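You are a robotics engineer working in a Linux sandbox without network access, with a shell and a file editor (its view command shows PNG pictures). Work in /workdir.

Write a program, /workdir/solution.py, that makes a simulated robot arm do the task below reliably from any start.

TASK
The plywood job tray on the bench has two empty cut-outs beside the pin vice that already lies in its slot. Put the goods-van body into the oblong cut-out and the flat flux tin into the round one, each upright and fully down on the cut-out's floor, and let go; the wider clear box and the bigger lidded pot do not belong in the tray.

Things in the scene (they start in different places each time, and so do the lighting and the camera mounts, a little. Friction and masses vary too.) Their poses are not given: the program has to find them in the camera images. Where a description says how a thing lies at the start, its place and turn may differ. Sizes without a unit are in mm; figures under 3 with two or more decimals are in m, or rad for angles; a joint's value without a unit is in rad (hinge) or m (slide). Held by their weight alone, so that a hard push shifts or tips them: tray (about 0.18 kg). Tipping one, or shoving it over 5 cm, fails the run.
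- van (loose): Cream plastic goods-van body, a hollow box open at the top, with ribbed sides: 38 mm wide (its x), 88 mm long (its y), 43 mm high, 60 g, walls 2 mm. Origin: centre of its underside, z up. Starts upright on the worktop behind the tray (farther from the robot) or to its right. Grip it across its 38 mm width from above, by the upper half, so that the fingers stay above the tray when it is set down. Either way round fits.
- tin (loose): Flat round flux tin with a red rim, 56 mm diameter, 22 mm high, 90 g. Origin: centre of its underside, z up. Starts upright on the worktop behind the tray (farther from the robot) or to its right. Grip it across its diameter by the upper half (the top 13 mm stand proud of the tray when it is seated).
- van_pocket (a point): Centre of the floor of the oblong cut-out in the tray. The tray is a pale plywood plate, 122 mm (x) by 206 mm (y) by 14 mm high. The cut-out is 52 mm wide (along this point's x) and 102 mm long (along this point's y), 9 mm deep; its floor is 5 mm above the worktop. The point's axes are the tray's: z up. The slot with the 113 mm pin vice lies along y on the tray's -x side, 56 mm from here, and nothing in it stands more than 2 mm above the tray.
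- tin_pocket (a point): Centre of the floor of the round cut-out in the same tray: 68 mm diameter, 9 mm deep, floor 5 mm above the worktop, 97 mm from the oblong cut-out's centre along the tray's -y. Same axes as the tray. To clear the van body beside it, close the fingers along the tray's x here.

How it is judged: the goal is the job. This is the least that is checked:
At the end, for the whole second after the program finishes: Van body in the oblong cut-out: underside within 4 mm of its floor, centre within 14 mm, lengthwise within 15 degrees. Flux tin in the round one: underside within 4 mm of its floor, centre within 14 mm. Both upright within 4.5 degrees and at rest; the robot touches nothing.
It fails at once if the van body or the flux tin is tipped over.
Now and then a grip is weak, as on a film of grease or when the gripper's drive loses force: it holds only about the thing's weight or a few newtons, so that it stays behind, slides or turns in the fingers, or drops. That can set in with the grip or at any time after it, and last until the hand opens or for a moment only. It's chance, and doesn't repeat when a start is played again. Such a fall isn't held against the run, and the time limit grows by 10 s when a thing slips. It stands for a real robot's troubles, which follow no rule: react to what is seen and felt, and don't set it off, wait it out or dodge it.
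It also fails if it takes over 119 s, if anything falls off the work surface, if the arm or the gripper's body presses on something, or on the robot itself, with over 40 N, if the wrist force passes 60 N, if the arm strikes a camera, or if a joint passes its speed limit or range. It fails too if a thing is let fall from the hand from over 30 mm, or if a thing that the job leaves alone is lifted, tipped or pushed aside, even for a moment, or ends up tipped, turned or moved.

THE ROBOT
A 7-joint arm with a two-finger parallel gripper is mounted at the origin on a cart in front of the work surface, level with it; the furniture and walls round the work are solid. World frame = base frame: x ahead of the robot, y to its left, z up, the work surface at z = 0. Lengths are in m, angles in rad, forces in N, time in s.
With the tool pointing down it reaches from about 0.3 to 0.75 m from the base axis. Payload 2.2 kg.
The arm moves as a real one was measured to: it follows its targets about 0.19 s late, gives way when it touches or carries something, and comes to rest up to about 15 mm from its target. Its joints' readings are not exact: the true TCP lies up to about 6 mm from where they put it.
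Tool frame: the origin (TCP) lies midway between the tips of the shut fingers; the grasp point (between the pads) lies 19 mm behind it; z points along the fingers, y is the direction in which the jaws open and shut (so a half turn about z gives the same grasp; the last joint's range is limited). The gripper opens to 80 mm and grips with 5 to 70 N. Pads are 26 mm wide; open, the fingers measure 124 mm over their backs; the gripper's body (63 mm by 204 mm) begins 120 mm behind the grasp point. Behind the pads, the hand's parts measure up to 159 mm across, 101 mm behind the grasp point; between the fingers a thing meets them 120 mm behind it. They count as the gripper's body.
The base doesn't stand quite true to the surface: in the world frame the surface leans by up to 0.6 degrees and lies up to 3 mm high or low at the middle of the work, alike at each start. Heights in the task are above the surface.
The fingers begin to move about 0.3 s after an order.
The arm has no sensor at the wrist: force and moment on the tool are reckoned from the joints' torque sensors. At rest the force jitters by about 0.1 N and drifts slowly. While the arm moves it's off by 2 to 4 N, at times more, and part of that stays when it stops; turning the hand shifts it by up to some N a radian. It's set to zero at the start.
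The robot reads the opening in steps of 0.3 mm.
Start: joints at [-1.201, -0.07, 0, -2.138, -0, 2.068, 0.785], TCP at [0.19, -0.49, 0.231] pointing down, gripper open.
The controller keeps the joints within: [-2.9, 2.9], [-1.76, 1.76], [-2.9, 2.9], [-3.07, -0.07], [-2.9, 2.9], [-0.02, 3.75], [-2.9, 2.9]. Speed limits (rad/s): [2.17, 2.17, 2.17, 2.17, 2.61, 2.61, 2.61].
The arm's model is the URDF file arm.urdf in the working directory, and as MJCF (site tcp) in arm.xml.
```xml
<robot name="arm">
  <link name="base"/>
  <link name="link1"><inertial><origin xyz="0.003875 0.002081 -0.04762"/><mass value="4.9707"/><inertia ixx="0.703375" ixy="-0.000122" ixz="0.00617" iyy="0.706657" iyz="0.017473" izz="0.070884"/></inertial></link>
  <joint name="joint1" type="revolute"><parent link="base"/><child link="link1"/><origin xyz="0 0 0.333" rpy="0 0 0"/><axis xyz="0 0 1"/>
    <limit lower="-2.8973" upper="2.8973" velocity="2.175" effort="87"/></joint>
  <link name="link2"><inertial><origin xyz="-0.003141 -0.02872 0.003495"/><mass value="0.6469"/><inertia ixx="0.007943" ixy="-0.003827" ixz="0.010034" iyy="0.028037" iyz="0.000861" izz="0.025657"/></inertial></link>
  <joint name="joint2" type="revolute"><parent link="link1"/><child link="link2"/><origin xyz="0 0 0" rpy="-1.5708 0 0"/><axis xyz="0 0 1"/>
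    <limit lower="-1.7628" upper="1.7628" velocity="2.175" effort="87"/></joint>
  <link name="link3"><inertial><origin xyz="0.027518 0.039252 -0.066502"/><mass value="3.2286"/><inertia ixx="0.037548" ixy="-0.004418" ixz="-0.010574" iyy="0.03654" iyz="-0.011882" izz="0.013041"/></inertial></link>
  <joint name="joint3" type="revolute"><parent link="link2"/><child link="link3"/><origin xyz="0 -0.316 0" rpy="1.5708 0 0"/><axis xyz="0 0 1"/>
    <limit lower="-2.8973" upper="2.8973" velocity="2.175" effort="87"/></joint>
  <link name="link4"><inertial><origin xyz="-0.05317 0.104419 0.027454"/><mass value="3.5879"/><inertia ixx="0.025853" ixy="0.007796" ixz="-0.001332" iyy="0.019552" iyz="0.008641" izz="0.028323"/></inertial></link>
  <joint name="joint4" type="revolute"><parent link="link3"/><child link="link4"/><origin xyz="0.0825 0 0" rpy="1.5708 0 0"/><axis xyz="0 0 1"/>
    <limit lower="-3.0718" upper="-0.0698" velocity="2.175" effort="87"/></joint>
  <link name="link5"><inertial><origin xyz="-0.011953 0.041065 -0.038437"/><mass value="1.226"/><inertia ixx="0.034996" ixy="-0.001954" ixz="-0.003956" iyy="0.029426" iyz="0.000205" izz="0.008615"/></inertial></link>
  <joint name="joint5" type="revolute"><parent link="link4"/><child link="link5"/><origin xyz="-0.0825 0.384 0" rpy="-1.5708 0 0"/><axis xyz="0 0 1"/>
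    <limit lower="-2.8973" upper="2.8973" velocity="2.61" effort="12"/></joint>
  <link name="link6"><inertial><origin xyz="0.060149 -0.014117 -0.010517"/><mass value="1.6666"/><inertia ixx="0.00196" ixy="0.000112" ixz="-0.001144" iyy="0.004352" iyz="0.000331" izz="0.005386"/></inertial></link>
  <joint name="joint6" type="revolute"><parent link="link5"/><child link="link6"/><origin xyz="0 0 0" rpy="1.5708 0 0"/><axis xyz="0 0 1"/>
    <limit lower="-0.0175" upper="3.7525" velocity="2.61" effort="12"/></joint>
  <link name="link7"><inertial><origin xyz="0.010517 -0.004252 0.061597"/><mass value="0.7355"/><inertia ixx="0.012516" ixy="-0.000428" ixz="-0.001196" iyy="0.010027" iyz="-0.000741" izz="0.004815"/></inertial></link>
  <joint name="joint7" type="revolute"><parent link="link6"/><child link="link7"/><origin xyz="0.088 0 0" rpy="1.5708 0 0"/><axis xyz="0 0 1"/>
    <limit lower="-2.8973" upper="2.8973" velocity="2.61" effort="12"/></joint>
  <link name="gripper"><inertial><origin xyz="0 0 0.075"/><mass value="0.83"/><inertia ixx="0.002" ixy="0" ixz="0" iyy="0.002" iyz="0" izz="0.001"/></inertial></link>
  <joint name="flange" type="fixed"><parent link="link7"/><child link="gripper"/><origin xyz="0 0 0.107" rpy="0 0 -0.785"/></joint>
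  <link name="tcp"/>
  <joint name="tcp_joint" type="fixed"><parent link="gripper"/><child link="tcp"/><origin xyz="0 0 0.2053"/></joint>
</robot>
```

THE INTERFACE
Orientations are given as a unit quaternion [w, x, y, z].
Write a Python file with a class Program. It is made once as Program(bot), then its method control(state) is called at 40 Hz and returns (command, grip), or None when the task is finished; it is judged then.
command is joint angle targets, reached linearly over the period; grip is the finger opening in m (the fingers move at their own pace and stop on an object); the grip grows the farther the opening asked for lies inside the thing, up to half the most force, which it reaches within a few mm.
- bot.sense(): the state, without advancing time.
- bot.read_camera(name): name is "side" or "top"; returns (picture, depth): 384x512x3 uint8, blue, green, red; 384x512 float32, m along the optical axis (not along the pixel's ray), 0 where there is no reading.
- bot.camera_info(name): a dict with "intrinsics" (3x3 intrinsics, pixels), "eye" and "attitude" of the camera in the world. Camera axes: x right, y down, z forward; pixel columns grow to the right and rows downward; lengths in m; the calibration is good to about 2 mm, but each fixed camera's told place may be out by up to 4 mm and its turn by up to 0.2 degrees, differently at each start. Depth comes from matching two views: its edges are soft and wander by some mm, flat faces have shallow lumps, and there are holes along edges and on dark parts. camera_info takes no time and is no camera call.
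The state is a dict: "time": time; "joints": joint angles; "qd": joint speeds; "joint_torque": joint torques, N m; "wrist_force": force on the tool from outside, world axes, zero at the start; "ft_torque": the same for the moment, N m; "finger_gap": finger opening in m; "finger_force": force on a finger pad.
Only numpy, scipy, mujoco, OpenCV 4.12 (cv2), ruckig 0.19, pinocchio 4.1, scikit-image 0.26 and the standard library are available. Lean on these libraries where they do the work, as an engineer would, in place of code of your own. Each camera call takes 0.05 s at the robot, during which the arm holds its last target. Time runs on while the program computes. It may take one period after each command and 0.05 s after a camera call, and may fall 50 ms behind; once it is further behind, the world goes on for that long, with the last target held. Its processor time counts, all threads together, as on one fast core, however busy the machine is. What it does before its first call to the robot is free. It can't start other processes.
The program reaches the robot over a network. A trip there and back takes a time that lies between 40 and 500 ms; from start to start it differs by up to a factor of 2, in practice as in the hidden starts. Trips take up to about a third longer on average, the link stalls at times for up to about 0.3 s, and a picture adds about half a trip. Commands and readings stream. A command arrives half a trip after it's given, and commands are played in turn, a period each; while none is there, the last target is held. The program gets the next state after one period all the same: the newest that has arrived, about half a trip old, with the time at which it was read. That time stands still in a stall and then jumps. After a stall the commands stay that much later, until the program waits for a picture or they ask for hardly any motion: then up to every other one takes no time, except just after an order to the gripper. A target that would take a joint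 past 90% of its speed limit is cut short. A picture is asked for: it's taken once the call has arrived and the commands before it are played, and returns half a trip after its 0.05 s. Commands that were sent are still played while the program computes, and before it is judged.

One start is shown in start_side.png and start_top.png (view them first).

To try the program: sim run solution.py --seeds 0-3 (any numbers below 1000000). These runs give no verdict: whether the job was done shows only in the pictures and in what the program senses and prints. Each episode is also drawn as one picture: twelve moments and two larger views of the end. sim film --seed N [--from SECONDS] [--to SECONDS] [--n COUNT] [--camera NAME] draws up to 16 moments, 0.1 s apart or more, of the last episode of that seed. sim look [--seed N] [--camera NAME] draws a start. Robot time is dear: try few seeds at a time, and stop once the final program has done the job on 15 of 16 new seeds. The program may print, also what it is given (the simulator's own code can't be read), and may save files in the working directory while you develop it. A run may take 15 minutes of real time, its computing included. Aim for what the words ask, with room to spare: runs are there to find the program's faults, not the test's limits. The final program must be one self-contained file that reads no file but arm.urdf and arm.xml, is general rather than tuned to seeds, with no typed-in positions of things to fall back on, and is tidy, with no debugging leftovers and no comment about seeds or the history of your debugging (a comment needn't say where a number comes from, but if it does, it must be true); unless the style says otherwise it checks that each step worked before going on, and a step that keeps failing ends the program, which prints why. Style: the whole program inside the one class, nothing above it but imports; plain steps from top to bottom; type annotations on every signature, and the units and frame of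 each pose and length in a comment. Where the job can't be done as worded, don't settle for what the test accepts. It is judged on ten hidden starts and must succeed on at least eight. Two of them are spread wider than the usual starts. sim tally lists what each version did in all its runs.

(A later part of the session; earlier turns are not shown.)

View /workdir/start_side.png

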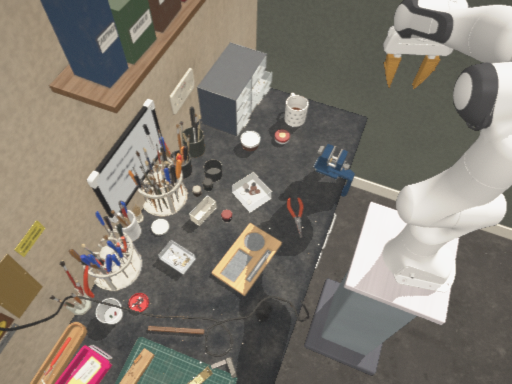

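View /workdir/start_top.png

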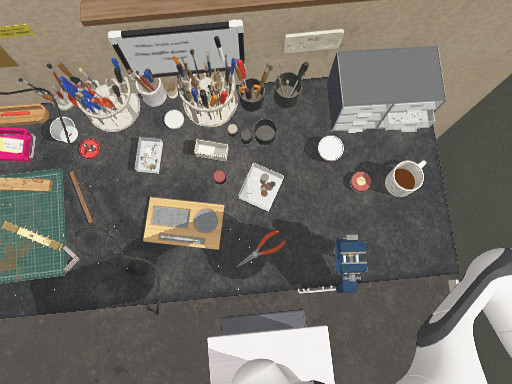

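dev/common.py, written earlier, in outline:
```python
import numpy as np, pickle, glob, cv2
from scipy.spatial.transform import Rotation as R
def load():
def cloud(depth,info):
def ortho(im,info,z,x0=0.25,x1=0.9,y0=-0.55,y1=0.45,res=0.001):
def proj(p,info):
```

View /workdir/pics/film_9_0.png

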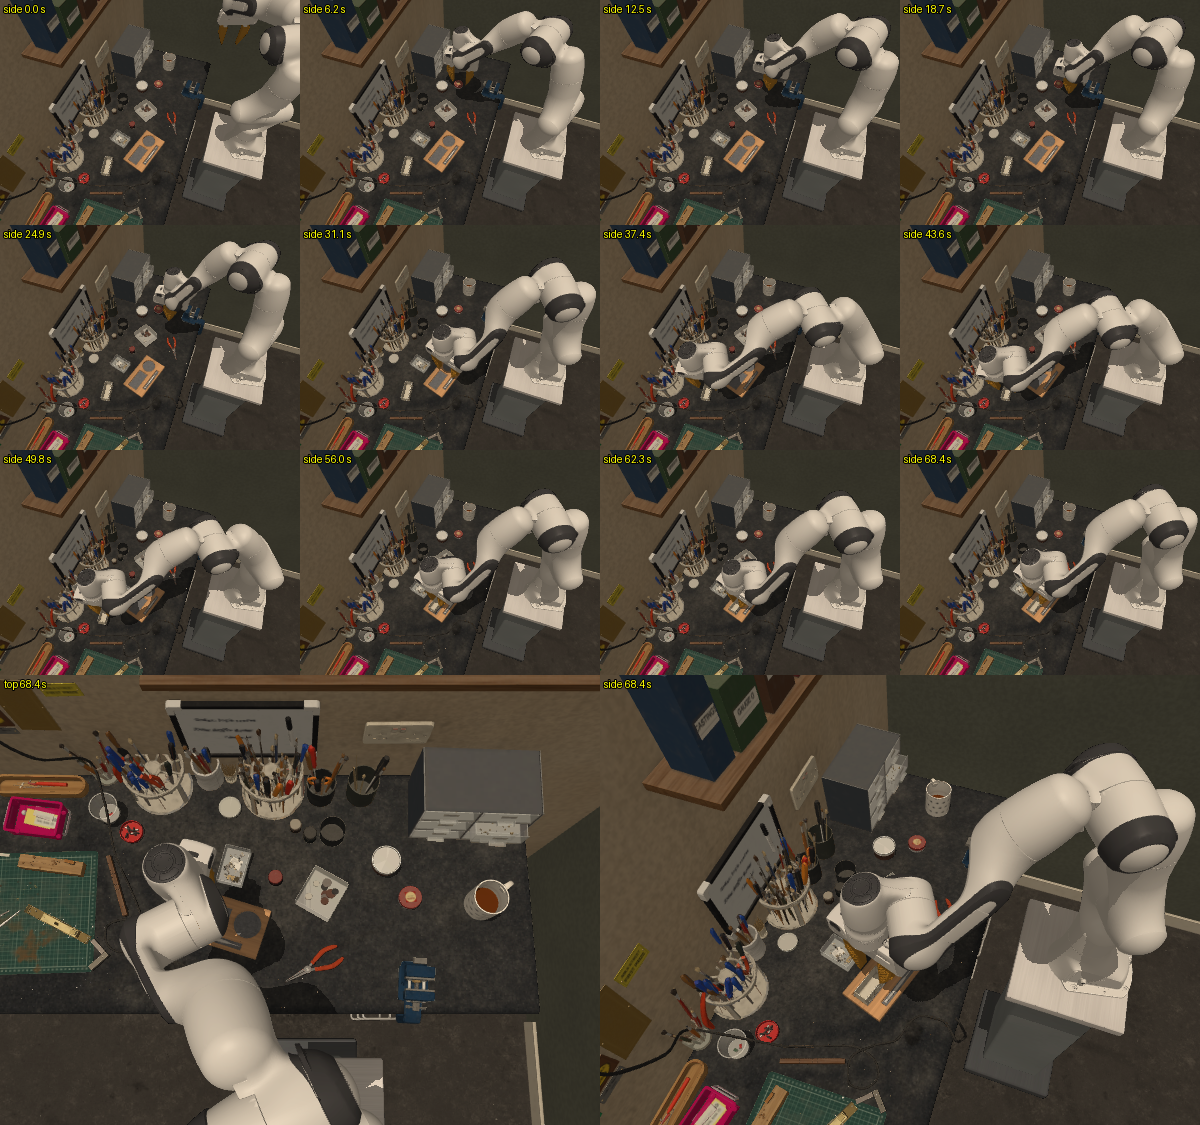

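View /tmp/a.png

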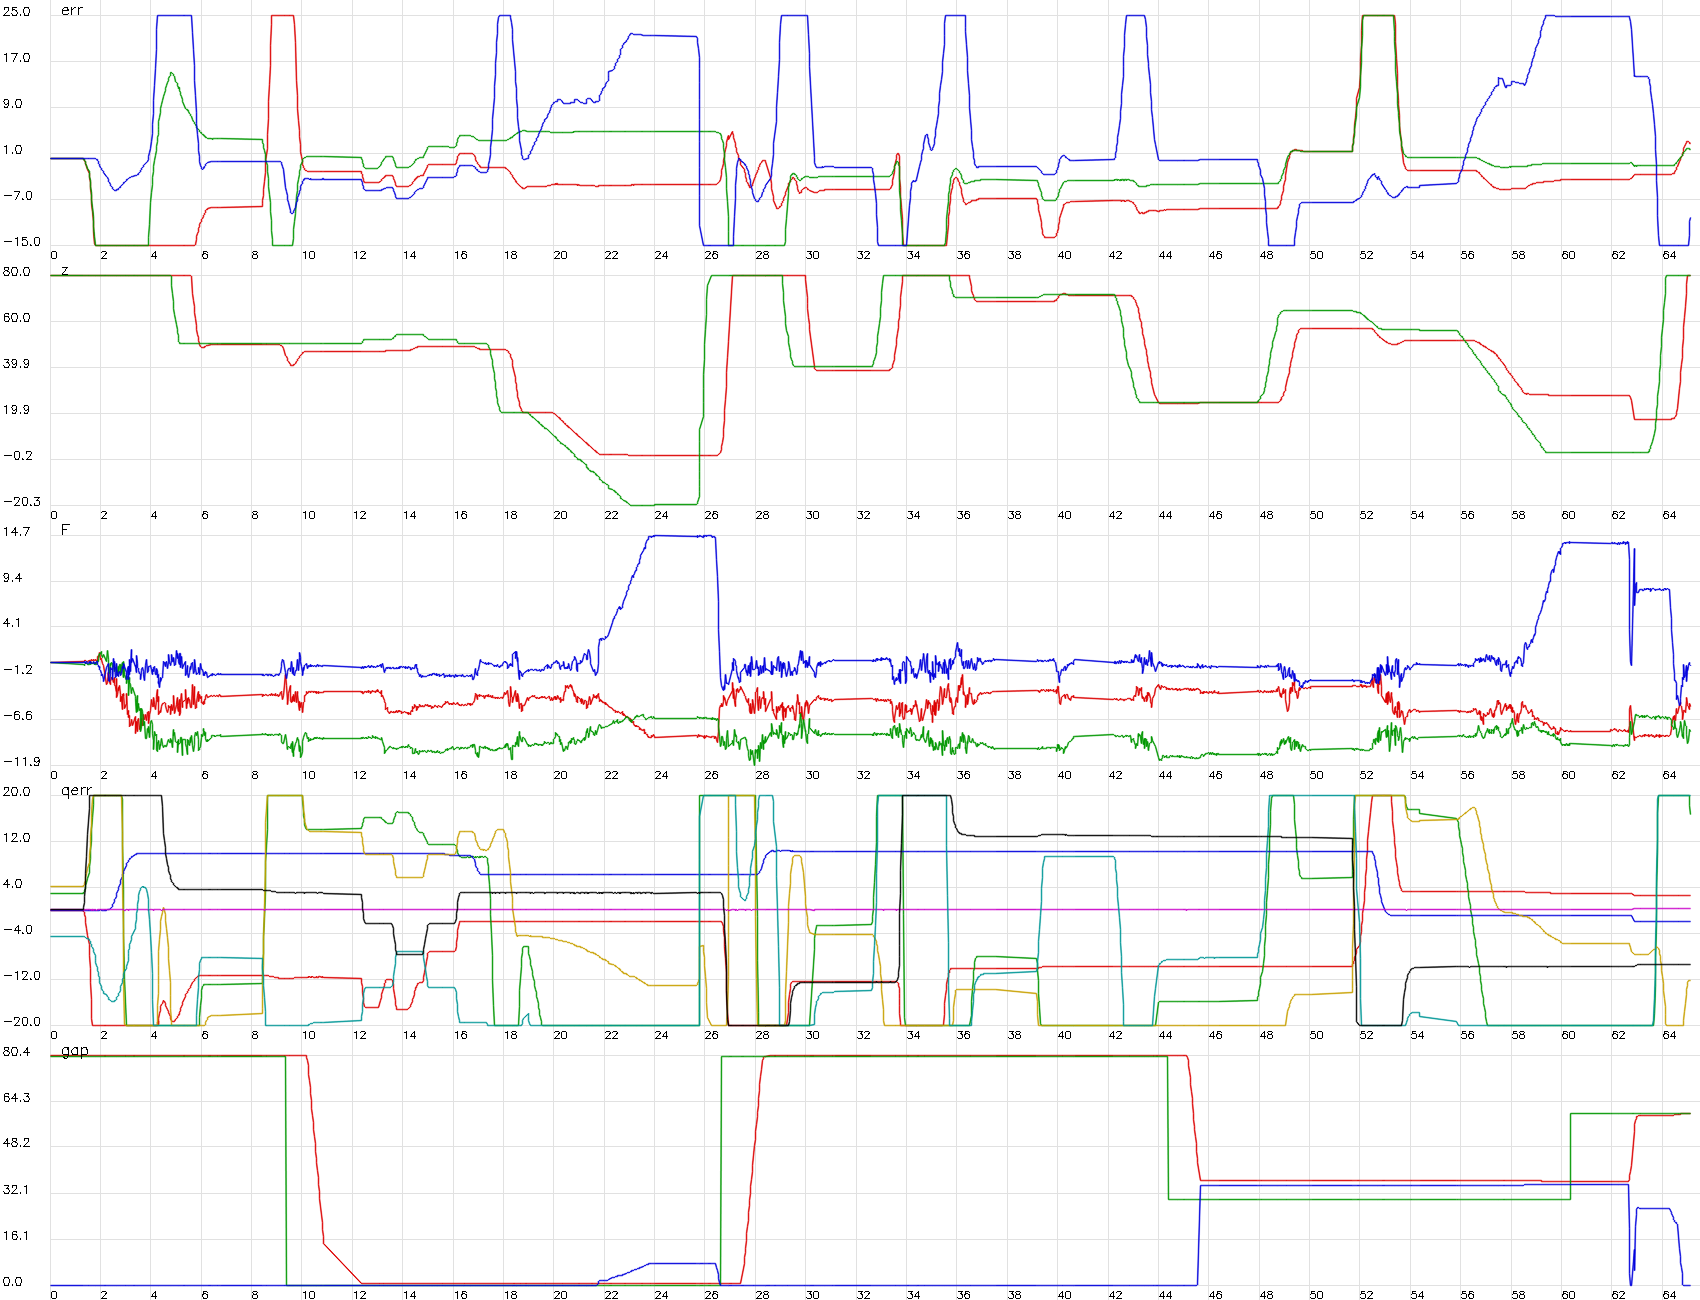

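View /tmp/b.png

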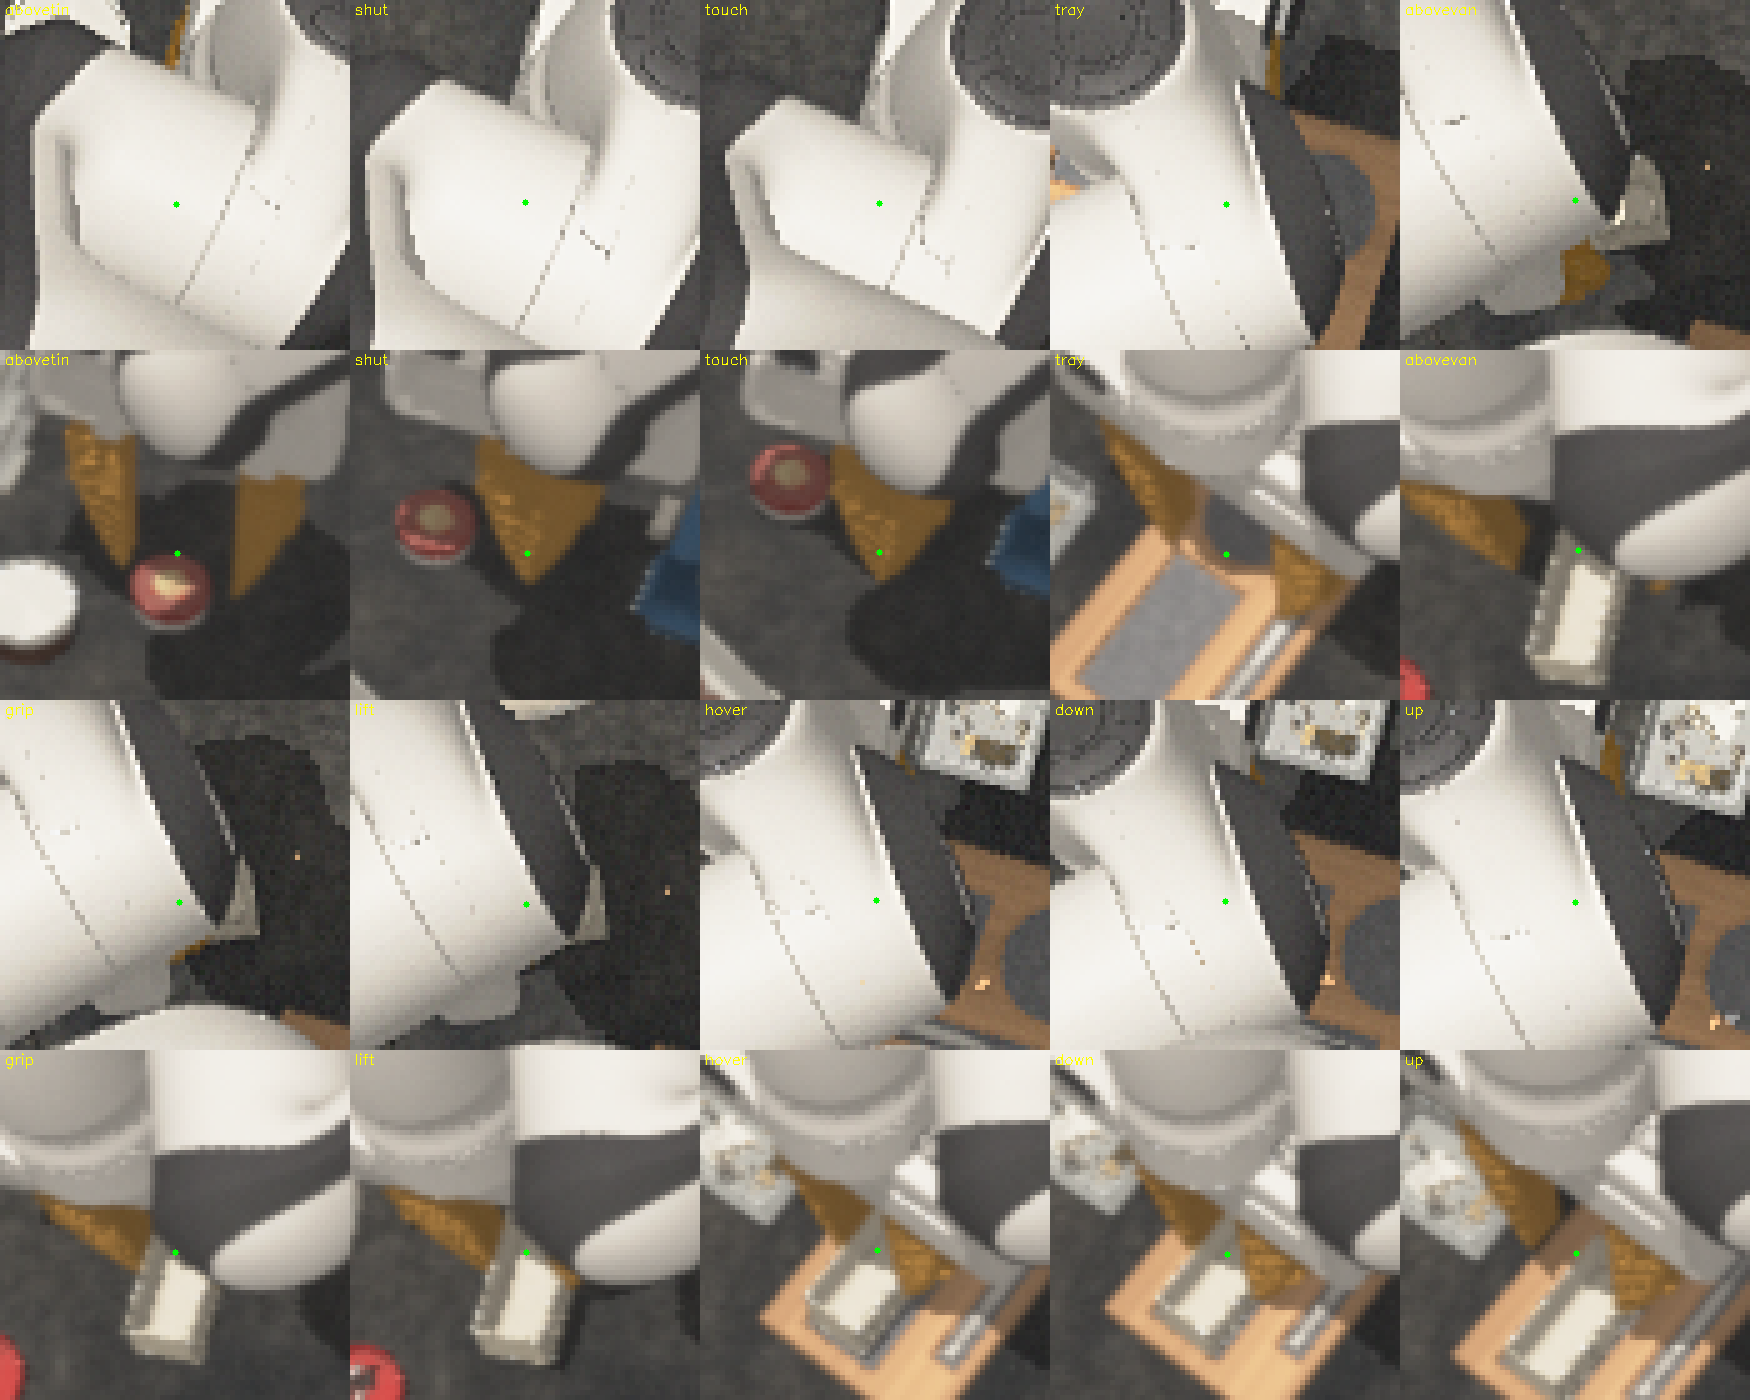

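```bash
cd /workdir/dev; cat > id.py <<'E'
from common import *
from scipy.optimize import least_squares
np.set_printoptions(linewidth=200,suppress=True)
d=pickle.load(open('../data/exp1.pkl','rb')); L=d['log']; A=lambda k:np.array([l[k] for l in L])
t=A('time'); q=A('joints'); c=A('cmd'); qd=A('qd')
for p in d['pics'][1:]:
    i=np.searchsorted(t,p['s']['time'])-2
    sg=[]
    for j in range(7):
        k=i
        while k>0 and abs(q[k,j]-q[i,j])<0.0015:k-=1
        sg.append(int(np.sign(q[i,j]-q[k,j])))
    Rm=p['fk'][1]
    print(p['tag'].ljust(9),((c[i]-q[i])*1000).round(1),sg,np.degrees(Rm[:2,2]).round(2),q[i].round(2))
for a,b in [(1,8),(11,24),(25.5,37),(38,56)]:
  m=(t>a)&(t<b)
  if a==11: continue
m=(t>25.5)&(t<56)
sh=20
cv2.imwrite('/tmp/a.png',plot(t[m],[(f'j{j+1}',np.c_[c[:,j],q[:,j]][m]*1000) for j in (0,1,3,5,6)]))
print(np.diff(t)[:200].round(3))
E
python id.py
```

View /tmp/a.png

```text
abovetin  [11.3 13.  -9.8 18.4 -0.   8.3 -3.5] [1, 1, 1, 1, -1, 1, -1] [-0.64  0.48] [-0.43  0.32  0.01 -2.13 -0.    2.44 -1.2 ]
shut      [ 11.7 -14.   -9.8 -13.7  -0.   19.6  -3. ] [1, -1, 1, -1, 1, 1, -1] [-1.01  0.54] [-0.43  0.14  0.01 -2.41  0.    2.53 -1.2 ]
touch     [ 1.9 63.5 -6.2 13.2 -0.  62.5 -3. ] [1, 1, -1, -1, 1, 1, -1] [-0.61  0.36] [-0.42  0.24  0.01 -2.43  0.    2.66 -1.2 ]
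tray      [ 12.4   2.7 -10.2   4.2  -0.   14.3  12.5] [1, 1, 1, -1, -1, 1, 1] [-0.87 -0.27] [ 0.4   0.17  0.01 -2.4  -0.    2.55 -0.09]
abovevan  [ 10.2   8.1 -10.2  13.8  -0.   11.1 -12.8] [1, 1, 1, 1, 1, 1, -1] [-1.   -0.17] [ 0.51  0.63  0.01 -1.56  0.    2.18 -0.44]
corr      [  9.8  21.6 -10.2  36.5  -0.   -9.4 -13. ] [1, 1, 1, 1, 1, 1, -1] [-0.44  0.15] [ 0.51  0.64  0.01 -1.54  0.    2.18 -0.44]
grip      [  9.8  15.8 -10.2  24.5  -0.    8.3 -12.7] [1, 1, 1, 1, 1, 1, -1] [-1.04 -0.15] [ 0.51  0.72  0.01 -1.54  0.    2.24 -0.44]
lift      [  9.8  -5.5 -10.2  14.7  -0.  -32.1 -12.6] [1, -1, 1, 1, -1, -1, -1] [0.41 0.66] [ 0.51  0.68  0.01 -1.52 -0.    2.21 -0.44]
hover     [ -3.1 -17.5   1.  -15.5  -0.   17.7   9.9] [-1, -1, -1, -1, -1, 1, 1] [-1.   -0.53] [ 0.47  0.26 -0.   -2.22 -0.    2.46 -0.03]
down      [-2.9 59.   1.   5.9 -0.  60.2  9.9] [-1, 1, -1, -1, -1, 1, 1] [-0.35 -0.2 ] [ 0.47  0.3  -0.   -2.24 -0.    2.53 -0.03]
up        [ -2.5 -18.2   2.   12.2  -0.3 -44.8   9.4] [-1, -1, -1, 1, 1, -1, 1] [0.69 0.34] [ 0.47  0.17 -0.   -2.22  0.    2.41 -0.03]
[1.317 0.008 0.025 0.025 0.025 0.025 0.025 0.025 0.075 0.025 0.025 0.025 0.025 0.017 0.025 0.025 0.025 0.025 0.025 0.025 0.    0.    0.025 0.025 0.025 0.025 0.025 0.025 0.008 0.008 0.025 0.025 0.025
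 0.025 0.025 0.025 0.125 0.025 0.025 0.008 0.025 0.025 0.025 0.025 0.025 0.025 0.033 0.025 0.025 0.025 0.025 0.025 0.017 0.    0.017 0.025 0.025 0.025 0.025 0.025 0.025 0.    0.025 0.025 0.025 0.025
 0.025 0.025 0.067 0.025 0.025 0.025 0.025 0.008 0.    0.017 0.025 0.025 0.025 0.025 0.025 0.1   0.025 0.025 0.025 0.017 0.    0.    0.008 0.025 0.025 0.025 0.025 0.025 0.025 0.025 0.025 0.025 0.025
 0.025 0.025 0.075 0.025 0.025 0.025 0.025 0.05  0.025 0.025 0.025 0.025 0.025 0.033 0.025 0.025 0.025 0.025 0.025 0.008 0.    0.    0.008 0.025 0.025 0.025 0.025 0.025 0.025 0.075 0.025 0.025 0.025
 0.025 0.042 0.025 0.025 0.025 0.025 0.025 0.    0.025 0.025 0.025 0.025 0.025 0.025 0.058 0.025 0.025 0.025 0.025 0.017 0.    0.    0.008 0.025 0.025 0.025 0.025 0.025 0.025 0.092 0.025 0.025 0.025
 0.008 0.    0.008 0.025 0.025 0.025 0.025 0.025 0.025 0.058 0.025 0.025 0.025 0.025 0.033 0.025 0.025 0.025 0.025 0.025 0.025 0.025 0.025 0.025 0.025 0.025 0.025 0.008 0.    0.    0.008 0.025 0.025
 0.025 0.025]
```

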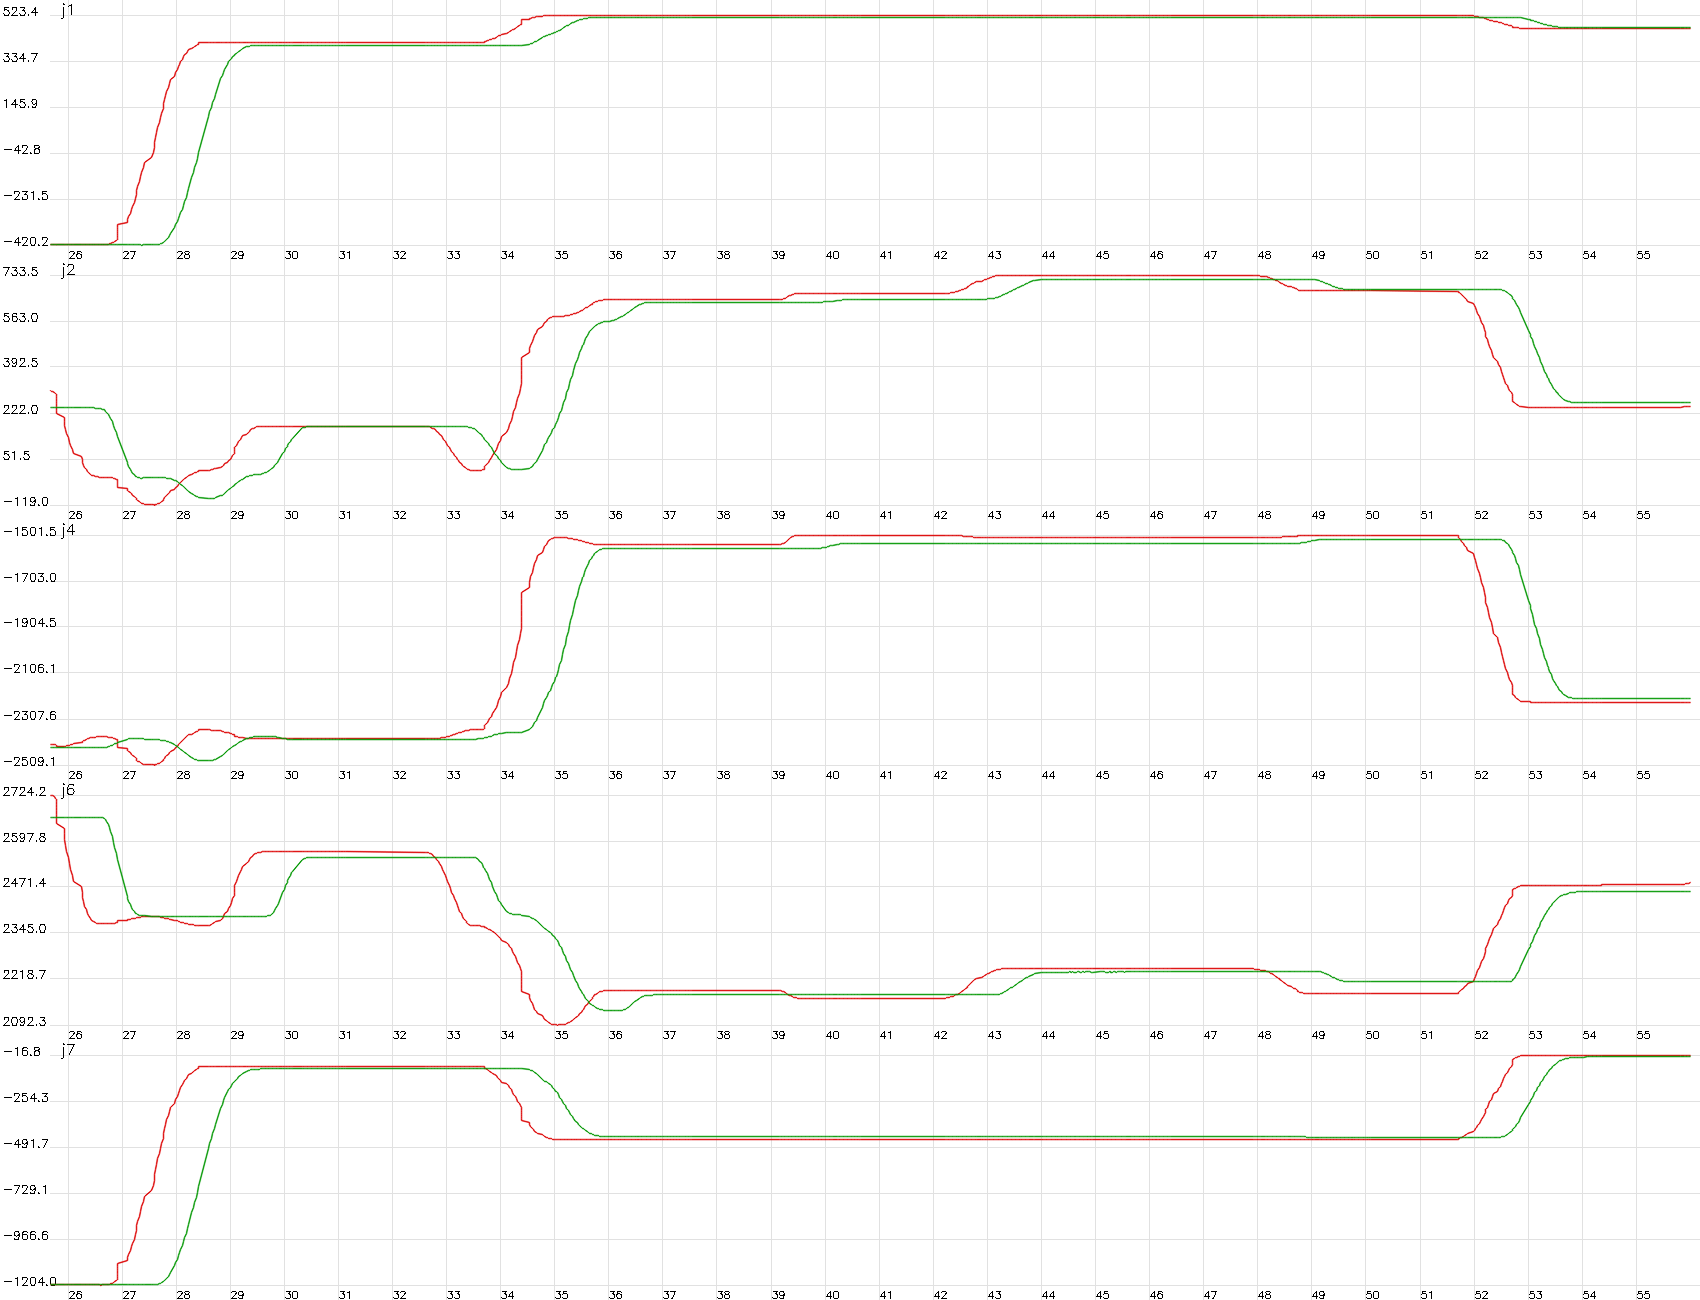

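```bash
cd /workdir/dev; cat > id2.py <<'E'
from common import *
import mujoco
np.set_printoptions(linewidth=200,suppress=True)
M=mujoco.MjModel.from_xml_path('../arm.xml'); D=mujoco.MjData(M)
d=pickle.load(open('../data/exp1.pkl','rb')); L=d['log']; A=lambda k:np.array([l[k] for l in L])
t=A('time'); q=A('joints'); c=A('cmd'); qd=A('qd')
def jac(q,back):
    D.qpos[:]=q; mujoco.mj_forward(M,D); J=np.zeros((6,7)); p=D.site_xpos[0]-back*D.site_xmat[0].reshape(3,3)[:,2]
    mujoco.mj_jac(M,D,J[:3],J[3:],p,M.site_bodyid[0]); return J
for kx,back in [(400,0.2053),(750,0.2053)]:
  print(kx)
  for p in d['pics'][1:]:
    i=np.searchsorted(t,p['s']['time'])-2
    sg=[]
    for j in range(7):
        k=i
        while k>0 and abs(q[k,j]-q[i,j])<0.0015:k-=1
        sg.append(int(np.sign(q[i,j]-q[k,j])))
    J=jac(q[i],back); K=J.T@np.diag([kx]*3+[15]*3)@J+np.diag([40,30,50,25,35,25,10])
    Jt=jac(q[i],0)
    print(p['tag'].ljust(9),(K@(c[i]-q[i])).round(2),sg,(L[i]['joint_torque']-D.qfrc_bias).round(2), (1/np.diag(Jt@np.linalg.inv(K)@Jt.T)[:3]).round())
E
python id2.py
```

```text
400
abovetin  [ 0.74 -0.13 -0.22  1.64 -0.09  0.7  -0.12] [1, 1, 1, 1, -1, 1, -1] [ 5.35 -0.69  4.95  2.27  1.32  0.79  0.36] [337. 358. 533.]
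shut      [ 0.71 -1.36 -0.25  0.18 -0.08  0.82 -0.1 ] [1, -1, 1, -1, 1, 1, -1] [ 4.67 -1.13  4.06  0.1   1.13  0.7   0.42] [339. 395. 582.]
touch     [-0.36  5.66 -0.76 -1.62  0.03  1.19 -0.01] [1, 1, -1, -1, 1, 1, -1] [ 3.56  5.66  3.72 -1.3   0.89  1.27  0.46] [329. 397. 605.]
tray      [ 0.54 -0.55 -0.47  1.01  0.11  0.77  0.28] [1, 1, 1, -1, -1, 1, 1] [ 2.64 -2.22  1.92  4.96  0.96  2.75  0.78] [336. 393. 581.]
abovevan  [ 0.89 -0.5  -0.15  1.3  -0.19  0.76 -0.35] [1, 1, 1, 1, 1, 1, -1] [ 4.72 -2.04  3.94  4.6   1.31  2.95  0.21] [343. 323. 485.]
corr      [ 0.81  0.29 -0.22  1.82 -0.19  0.18 -0.35] [1, 1, 1, 1, 1, 1, -1] [ 3.78 -1.3   2.94  5.03  1.01  2.31  0.13] [344. 322. 481.]
grip      [ 0.82 -0.09 -0.23  1.62 -0.21  0.74 -0.35] [1, 1, 1, 1, 1, 1, -1] [ 4.98 -2.41  4.25  5.43  1.38  3.06  0.26] [340. 321. 490.]
lift      [ 0.85 -2.18 -0.19  1.65 -0.2  -0.67 -0.34] [1, -1, 1, 1, -1, -1, -1] [ 5.07 -5.05  4.26  5.48  1.37  1.45  0.23] [345. 321. 478.]
hover     [-0.57 -1.87 -0.38  0.37  0.14  0.81  0.28] [-1, -1, -1, -1, -1, 1, 1] [ 1.36 -3.87  1.87  5.04  1.07  3.28  0.84] [339. 366. 546.]
down      [-0.51  6.91 -0.34 -2.99  0.15  0.87  0.28] [-1, 1, -1, -1, -1, 1, 1] [1.16 4.2  1.65 1.55 0.94 3.02 0.75] [336. 368. 553.]
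up        [-0.3  -2.71 -0.1   1.87  0.1  -0.95  0.24] [-1, -1, -1, 1, 1, -1, 1] [ 1.63 -1.4   1.94  4.74  1.04  1.4   0.73] [347. 366. 525.]
750
abovetin  [ 0.93 -0.41 -0.03  2.5  -0.09  0.96 -0.12] [1, 1, 1, 1, -1, 1, -1] [ 5.35 -0.69  4.95  2.27  1.32  0.79  0.36] [465. 541. 892.]
shut      [ 0.86 -1.92 -0.1   0.38 -0.08  0.86 -0.1 ] [1, -1, 1, -1, 1, 1, -1] [ 4.67 -1.13  4.06  0.1   1.13  0.7   0.42] [475. 596. 947.]
touch     [-0.72  9.1  -1.15 -3.49  0.05  0.71 -0.01] [1, 1, -1, -1, 1, 1, -1] [ 3.56  5.66  3.72 -1.3   0.89  1.27  0.46] [468. 610. 971.]
tray      [ 0.71 -0.89 -0.29  1.59  0.1   0.93  0.28] [1, 1, 1, -1, -1, 1, 1] [ 2.64 -2.22  1.92  4.96  0.96  2.75  0.78] [473. 596. 945.]
abovevan  [ 1.13 -0.93  0.05  1.92 -0.17  0.97 -0.35] [1, 1, 1, 1, 1, 1, -1] [ 4.72 -2.04  3.94  4.6   1.31  2.95  0.21] [457. 467. 840.]
corr      [ 0.99  0.06 -0.06  2.54 -0.18  0.46 -0.35] [1, 1, 1, 1, 1, 1, -1] [ 3.78 -1.3   2.94  5.03  1.01  2.31  0.13] [458. 466. 835.]
grip      [ 1.   -0.36 -0.08  2.28 -0.2   0.99 -0.35] [1, 1, 1, 1, 1, 1, -1] [ 4.98 -2.41  4.25  5.43  1.38  3.06  0.26] [455. 467. 848.]
lift      [ 1.06 -4.1  -0.01  2.93 -0.19 -0.4  -0.34] [1, -1, 1, 1, -1, -1, -1] [ 5.07 -5.05  4.26  5.48  1.37  1.45  0.23] [459. 466. 830.]
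hover     [-0.79 -2.78 -0.61  0.76  0.14  0.88  0.28] [-1, -1, -1, -1, -1, 1, 1] [ 1.36 -3.87  1.87  5.04  1.07  3.28  0.84] [473. 549. 907.]
down      [-0.71 11.49 -0.53 -5.83  0.16  0.22  0.28] [-1, 1, -1, -1, -1, 1, 1] [1.16 4.2  1.65 1.55 0.94 3.02 0.75] [472. 557. 914.]
up        [-0.36 -4.8  -0.16  3.44  0.1  -0.61  0.24] [-1, -1, -1, 1, 1, -1, 1] [ 1.63 -1.4   1.94  4.74  1.04  1.4   0.73] [480. 546. 878.]
```

```bash
cd /workdir/dev; cat > m.py <<'E'
from common import *
from scipy.optimize import minimize
ds=load()
acc=[];
for d in ds:
    info=d['top_info']; P=cloud(d['top'][0][1],info); m=(P[...,0]>0.28)&(P[...,0]<0.72)&(abs(P[...,1])<0.42)&(abs(P[...,2])<0.015)
    p=P[m]; A=np.c_[p[:,0],p[:,1],np.ones(len(p))]; w=np.ones(len(p),bool)
    for i in range(6):
        c=np.linalg.lstsq(A[w],p[w,2],rcond=None)[0]; r=p[:,2]-A@c; w=abs(r)<0.004
    z=c@[.45,.2,1]+0.014
    im=np.mean([x[0] for x in d['top']],0).astype('u1')
    o=ortho(im,info,z,0.3,0.6,0.0,0.4,0.0005).astype('f4'); m=((o[...,1]+o[...,2])/2-o[...,0]>35).astype('u1')
    cs=max(cv2.findContours(m,cv2.RETR_EXTERNAL,1)[0],key=cv2.contourArea); (cx,cy),(w,h),a=cv2.minAreaRect(cs)
    if w<h: w,h,a=h,w,a-90
    print(0.6-cy*.0005,0.4-cx*.0005,w/2,h/2,a)
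    M=cv2.getRotationMatrix2D((cx,cy),a,2); M[:,2]+=np.array([480-cx,320-cy]); acc.append(cv2.warpAffine(o,M,(960,640)))
a=np.mean(acc,0).astype('u1')
for x in range(0,960,40): cv2.line(a,(x,0),(x,640),(255,0,0) if x!=480 else (0,0,255),1)
for y in range(0,640,40): cv2.line(a,(0,y),(960,y),(255,0,0) if y!=320 else (0,0,255),1)
d=ds[0]; P=cloud(d['top'][0][1],d['top_info'])[d['top'][0][1]>0]; P=P[(P[:,0]>0.1)&(P[:,0]<0.9)&(abs(P[:,1])<0.6)&(P[:,2]<0.7)]
H=np.zeros((161,241)); np.maximum.at(H,(((0.9-P[:,0])/.005).astype(int),((0.6-P[:,1])/.005).astype(int)),P[:,2])
h=cv2.resize(cv2.applyColorMap(np.clip(H/0.3*255,0,255).astype('u1'),cv2.COLORMAP_TURBO),(960,640),interpolation=0)
for i in range(10,160,10):
  for j in range(10,240,10):
    v=H[i-5:i+5,j-5:j+5].max()
    if v>0.025: cv2.putText(h,str(int(v*1000)),(j*4-12,i*4+4),0,0.4,(255,255,255))
cv2.imwrite('/tmp/a.png',np.vstack([a,h]))
E
python m.py
```

View /tmp/a.png

```text
0.4610414581298828 0.21071139526367189 209.7969207763672 125.20088958740234 16.86559295654297
0.40081600952148433 0.17601885986328128 208.37600708007812 125.75360870361328 -15.945396423339844
0.4783319549560547 0.2008826904296875 210.1238555908203 126.18982696533203 15.00492000579834
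0.4565237121582031 0.1896277313232422 210.33070373535156 126.19221496582031 5.946863651275635
0.4550457153320312 0.2198157653808594 208.61915588378906 124.95519256591797 14.663163185119629
0.41875794982910153 0.16134187316894533 209.6466827392578 126.13806915283203 -13.495735168457031
0.4078459777832031 0.1785606384277344 207.83567810058594 124.83460235595703 -14.914756774902344
0.4430362243652344 0.18046284484863284 208.5206298828125 125.08745574951172 9.430171012878418
```

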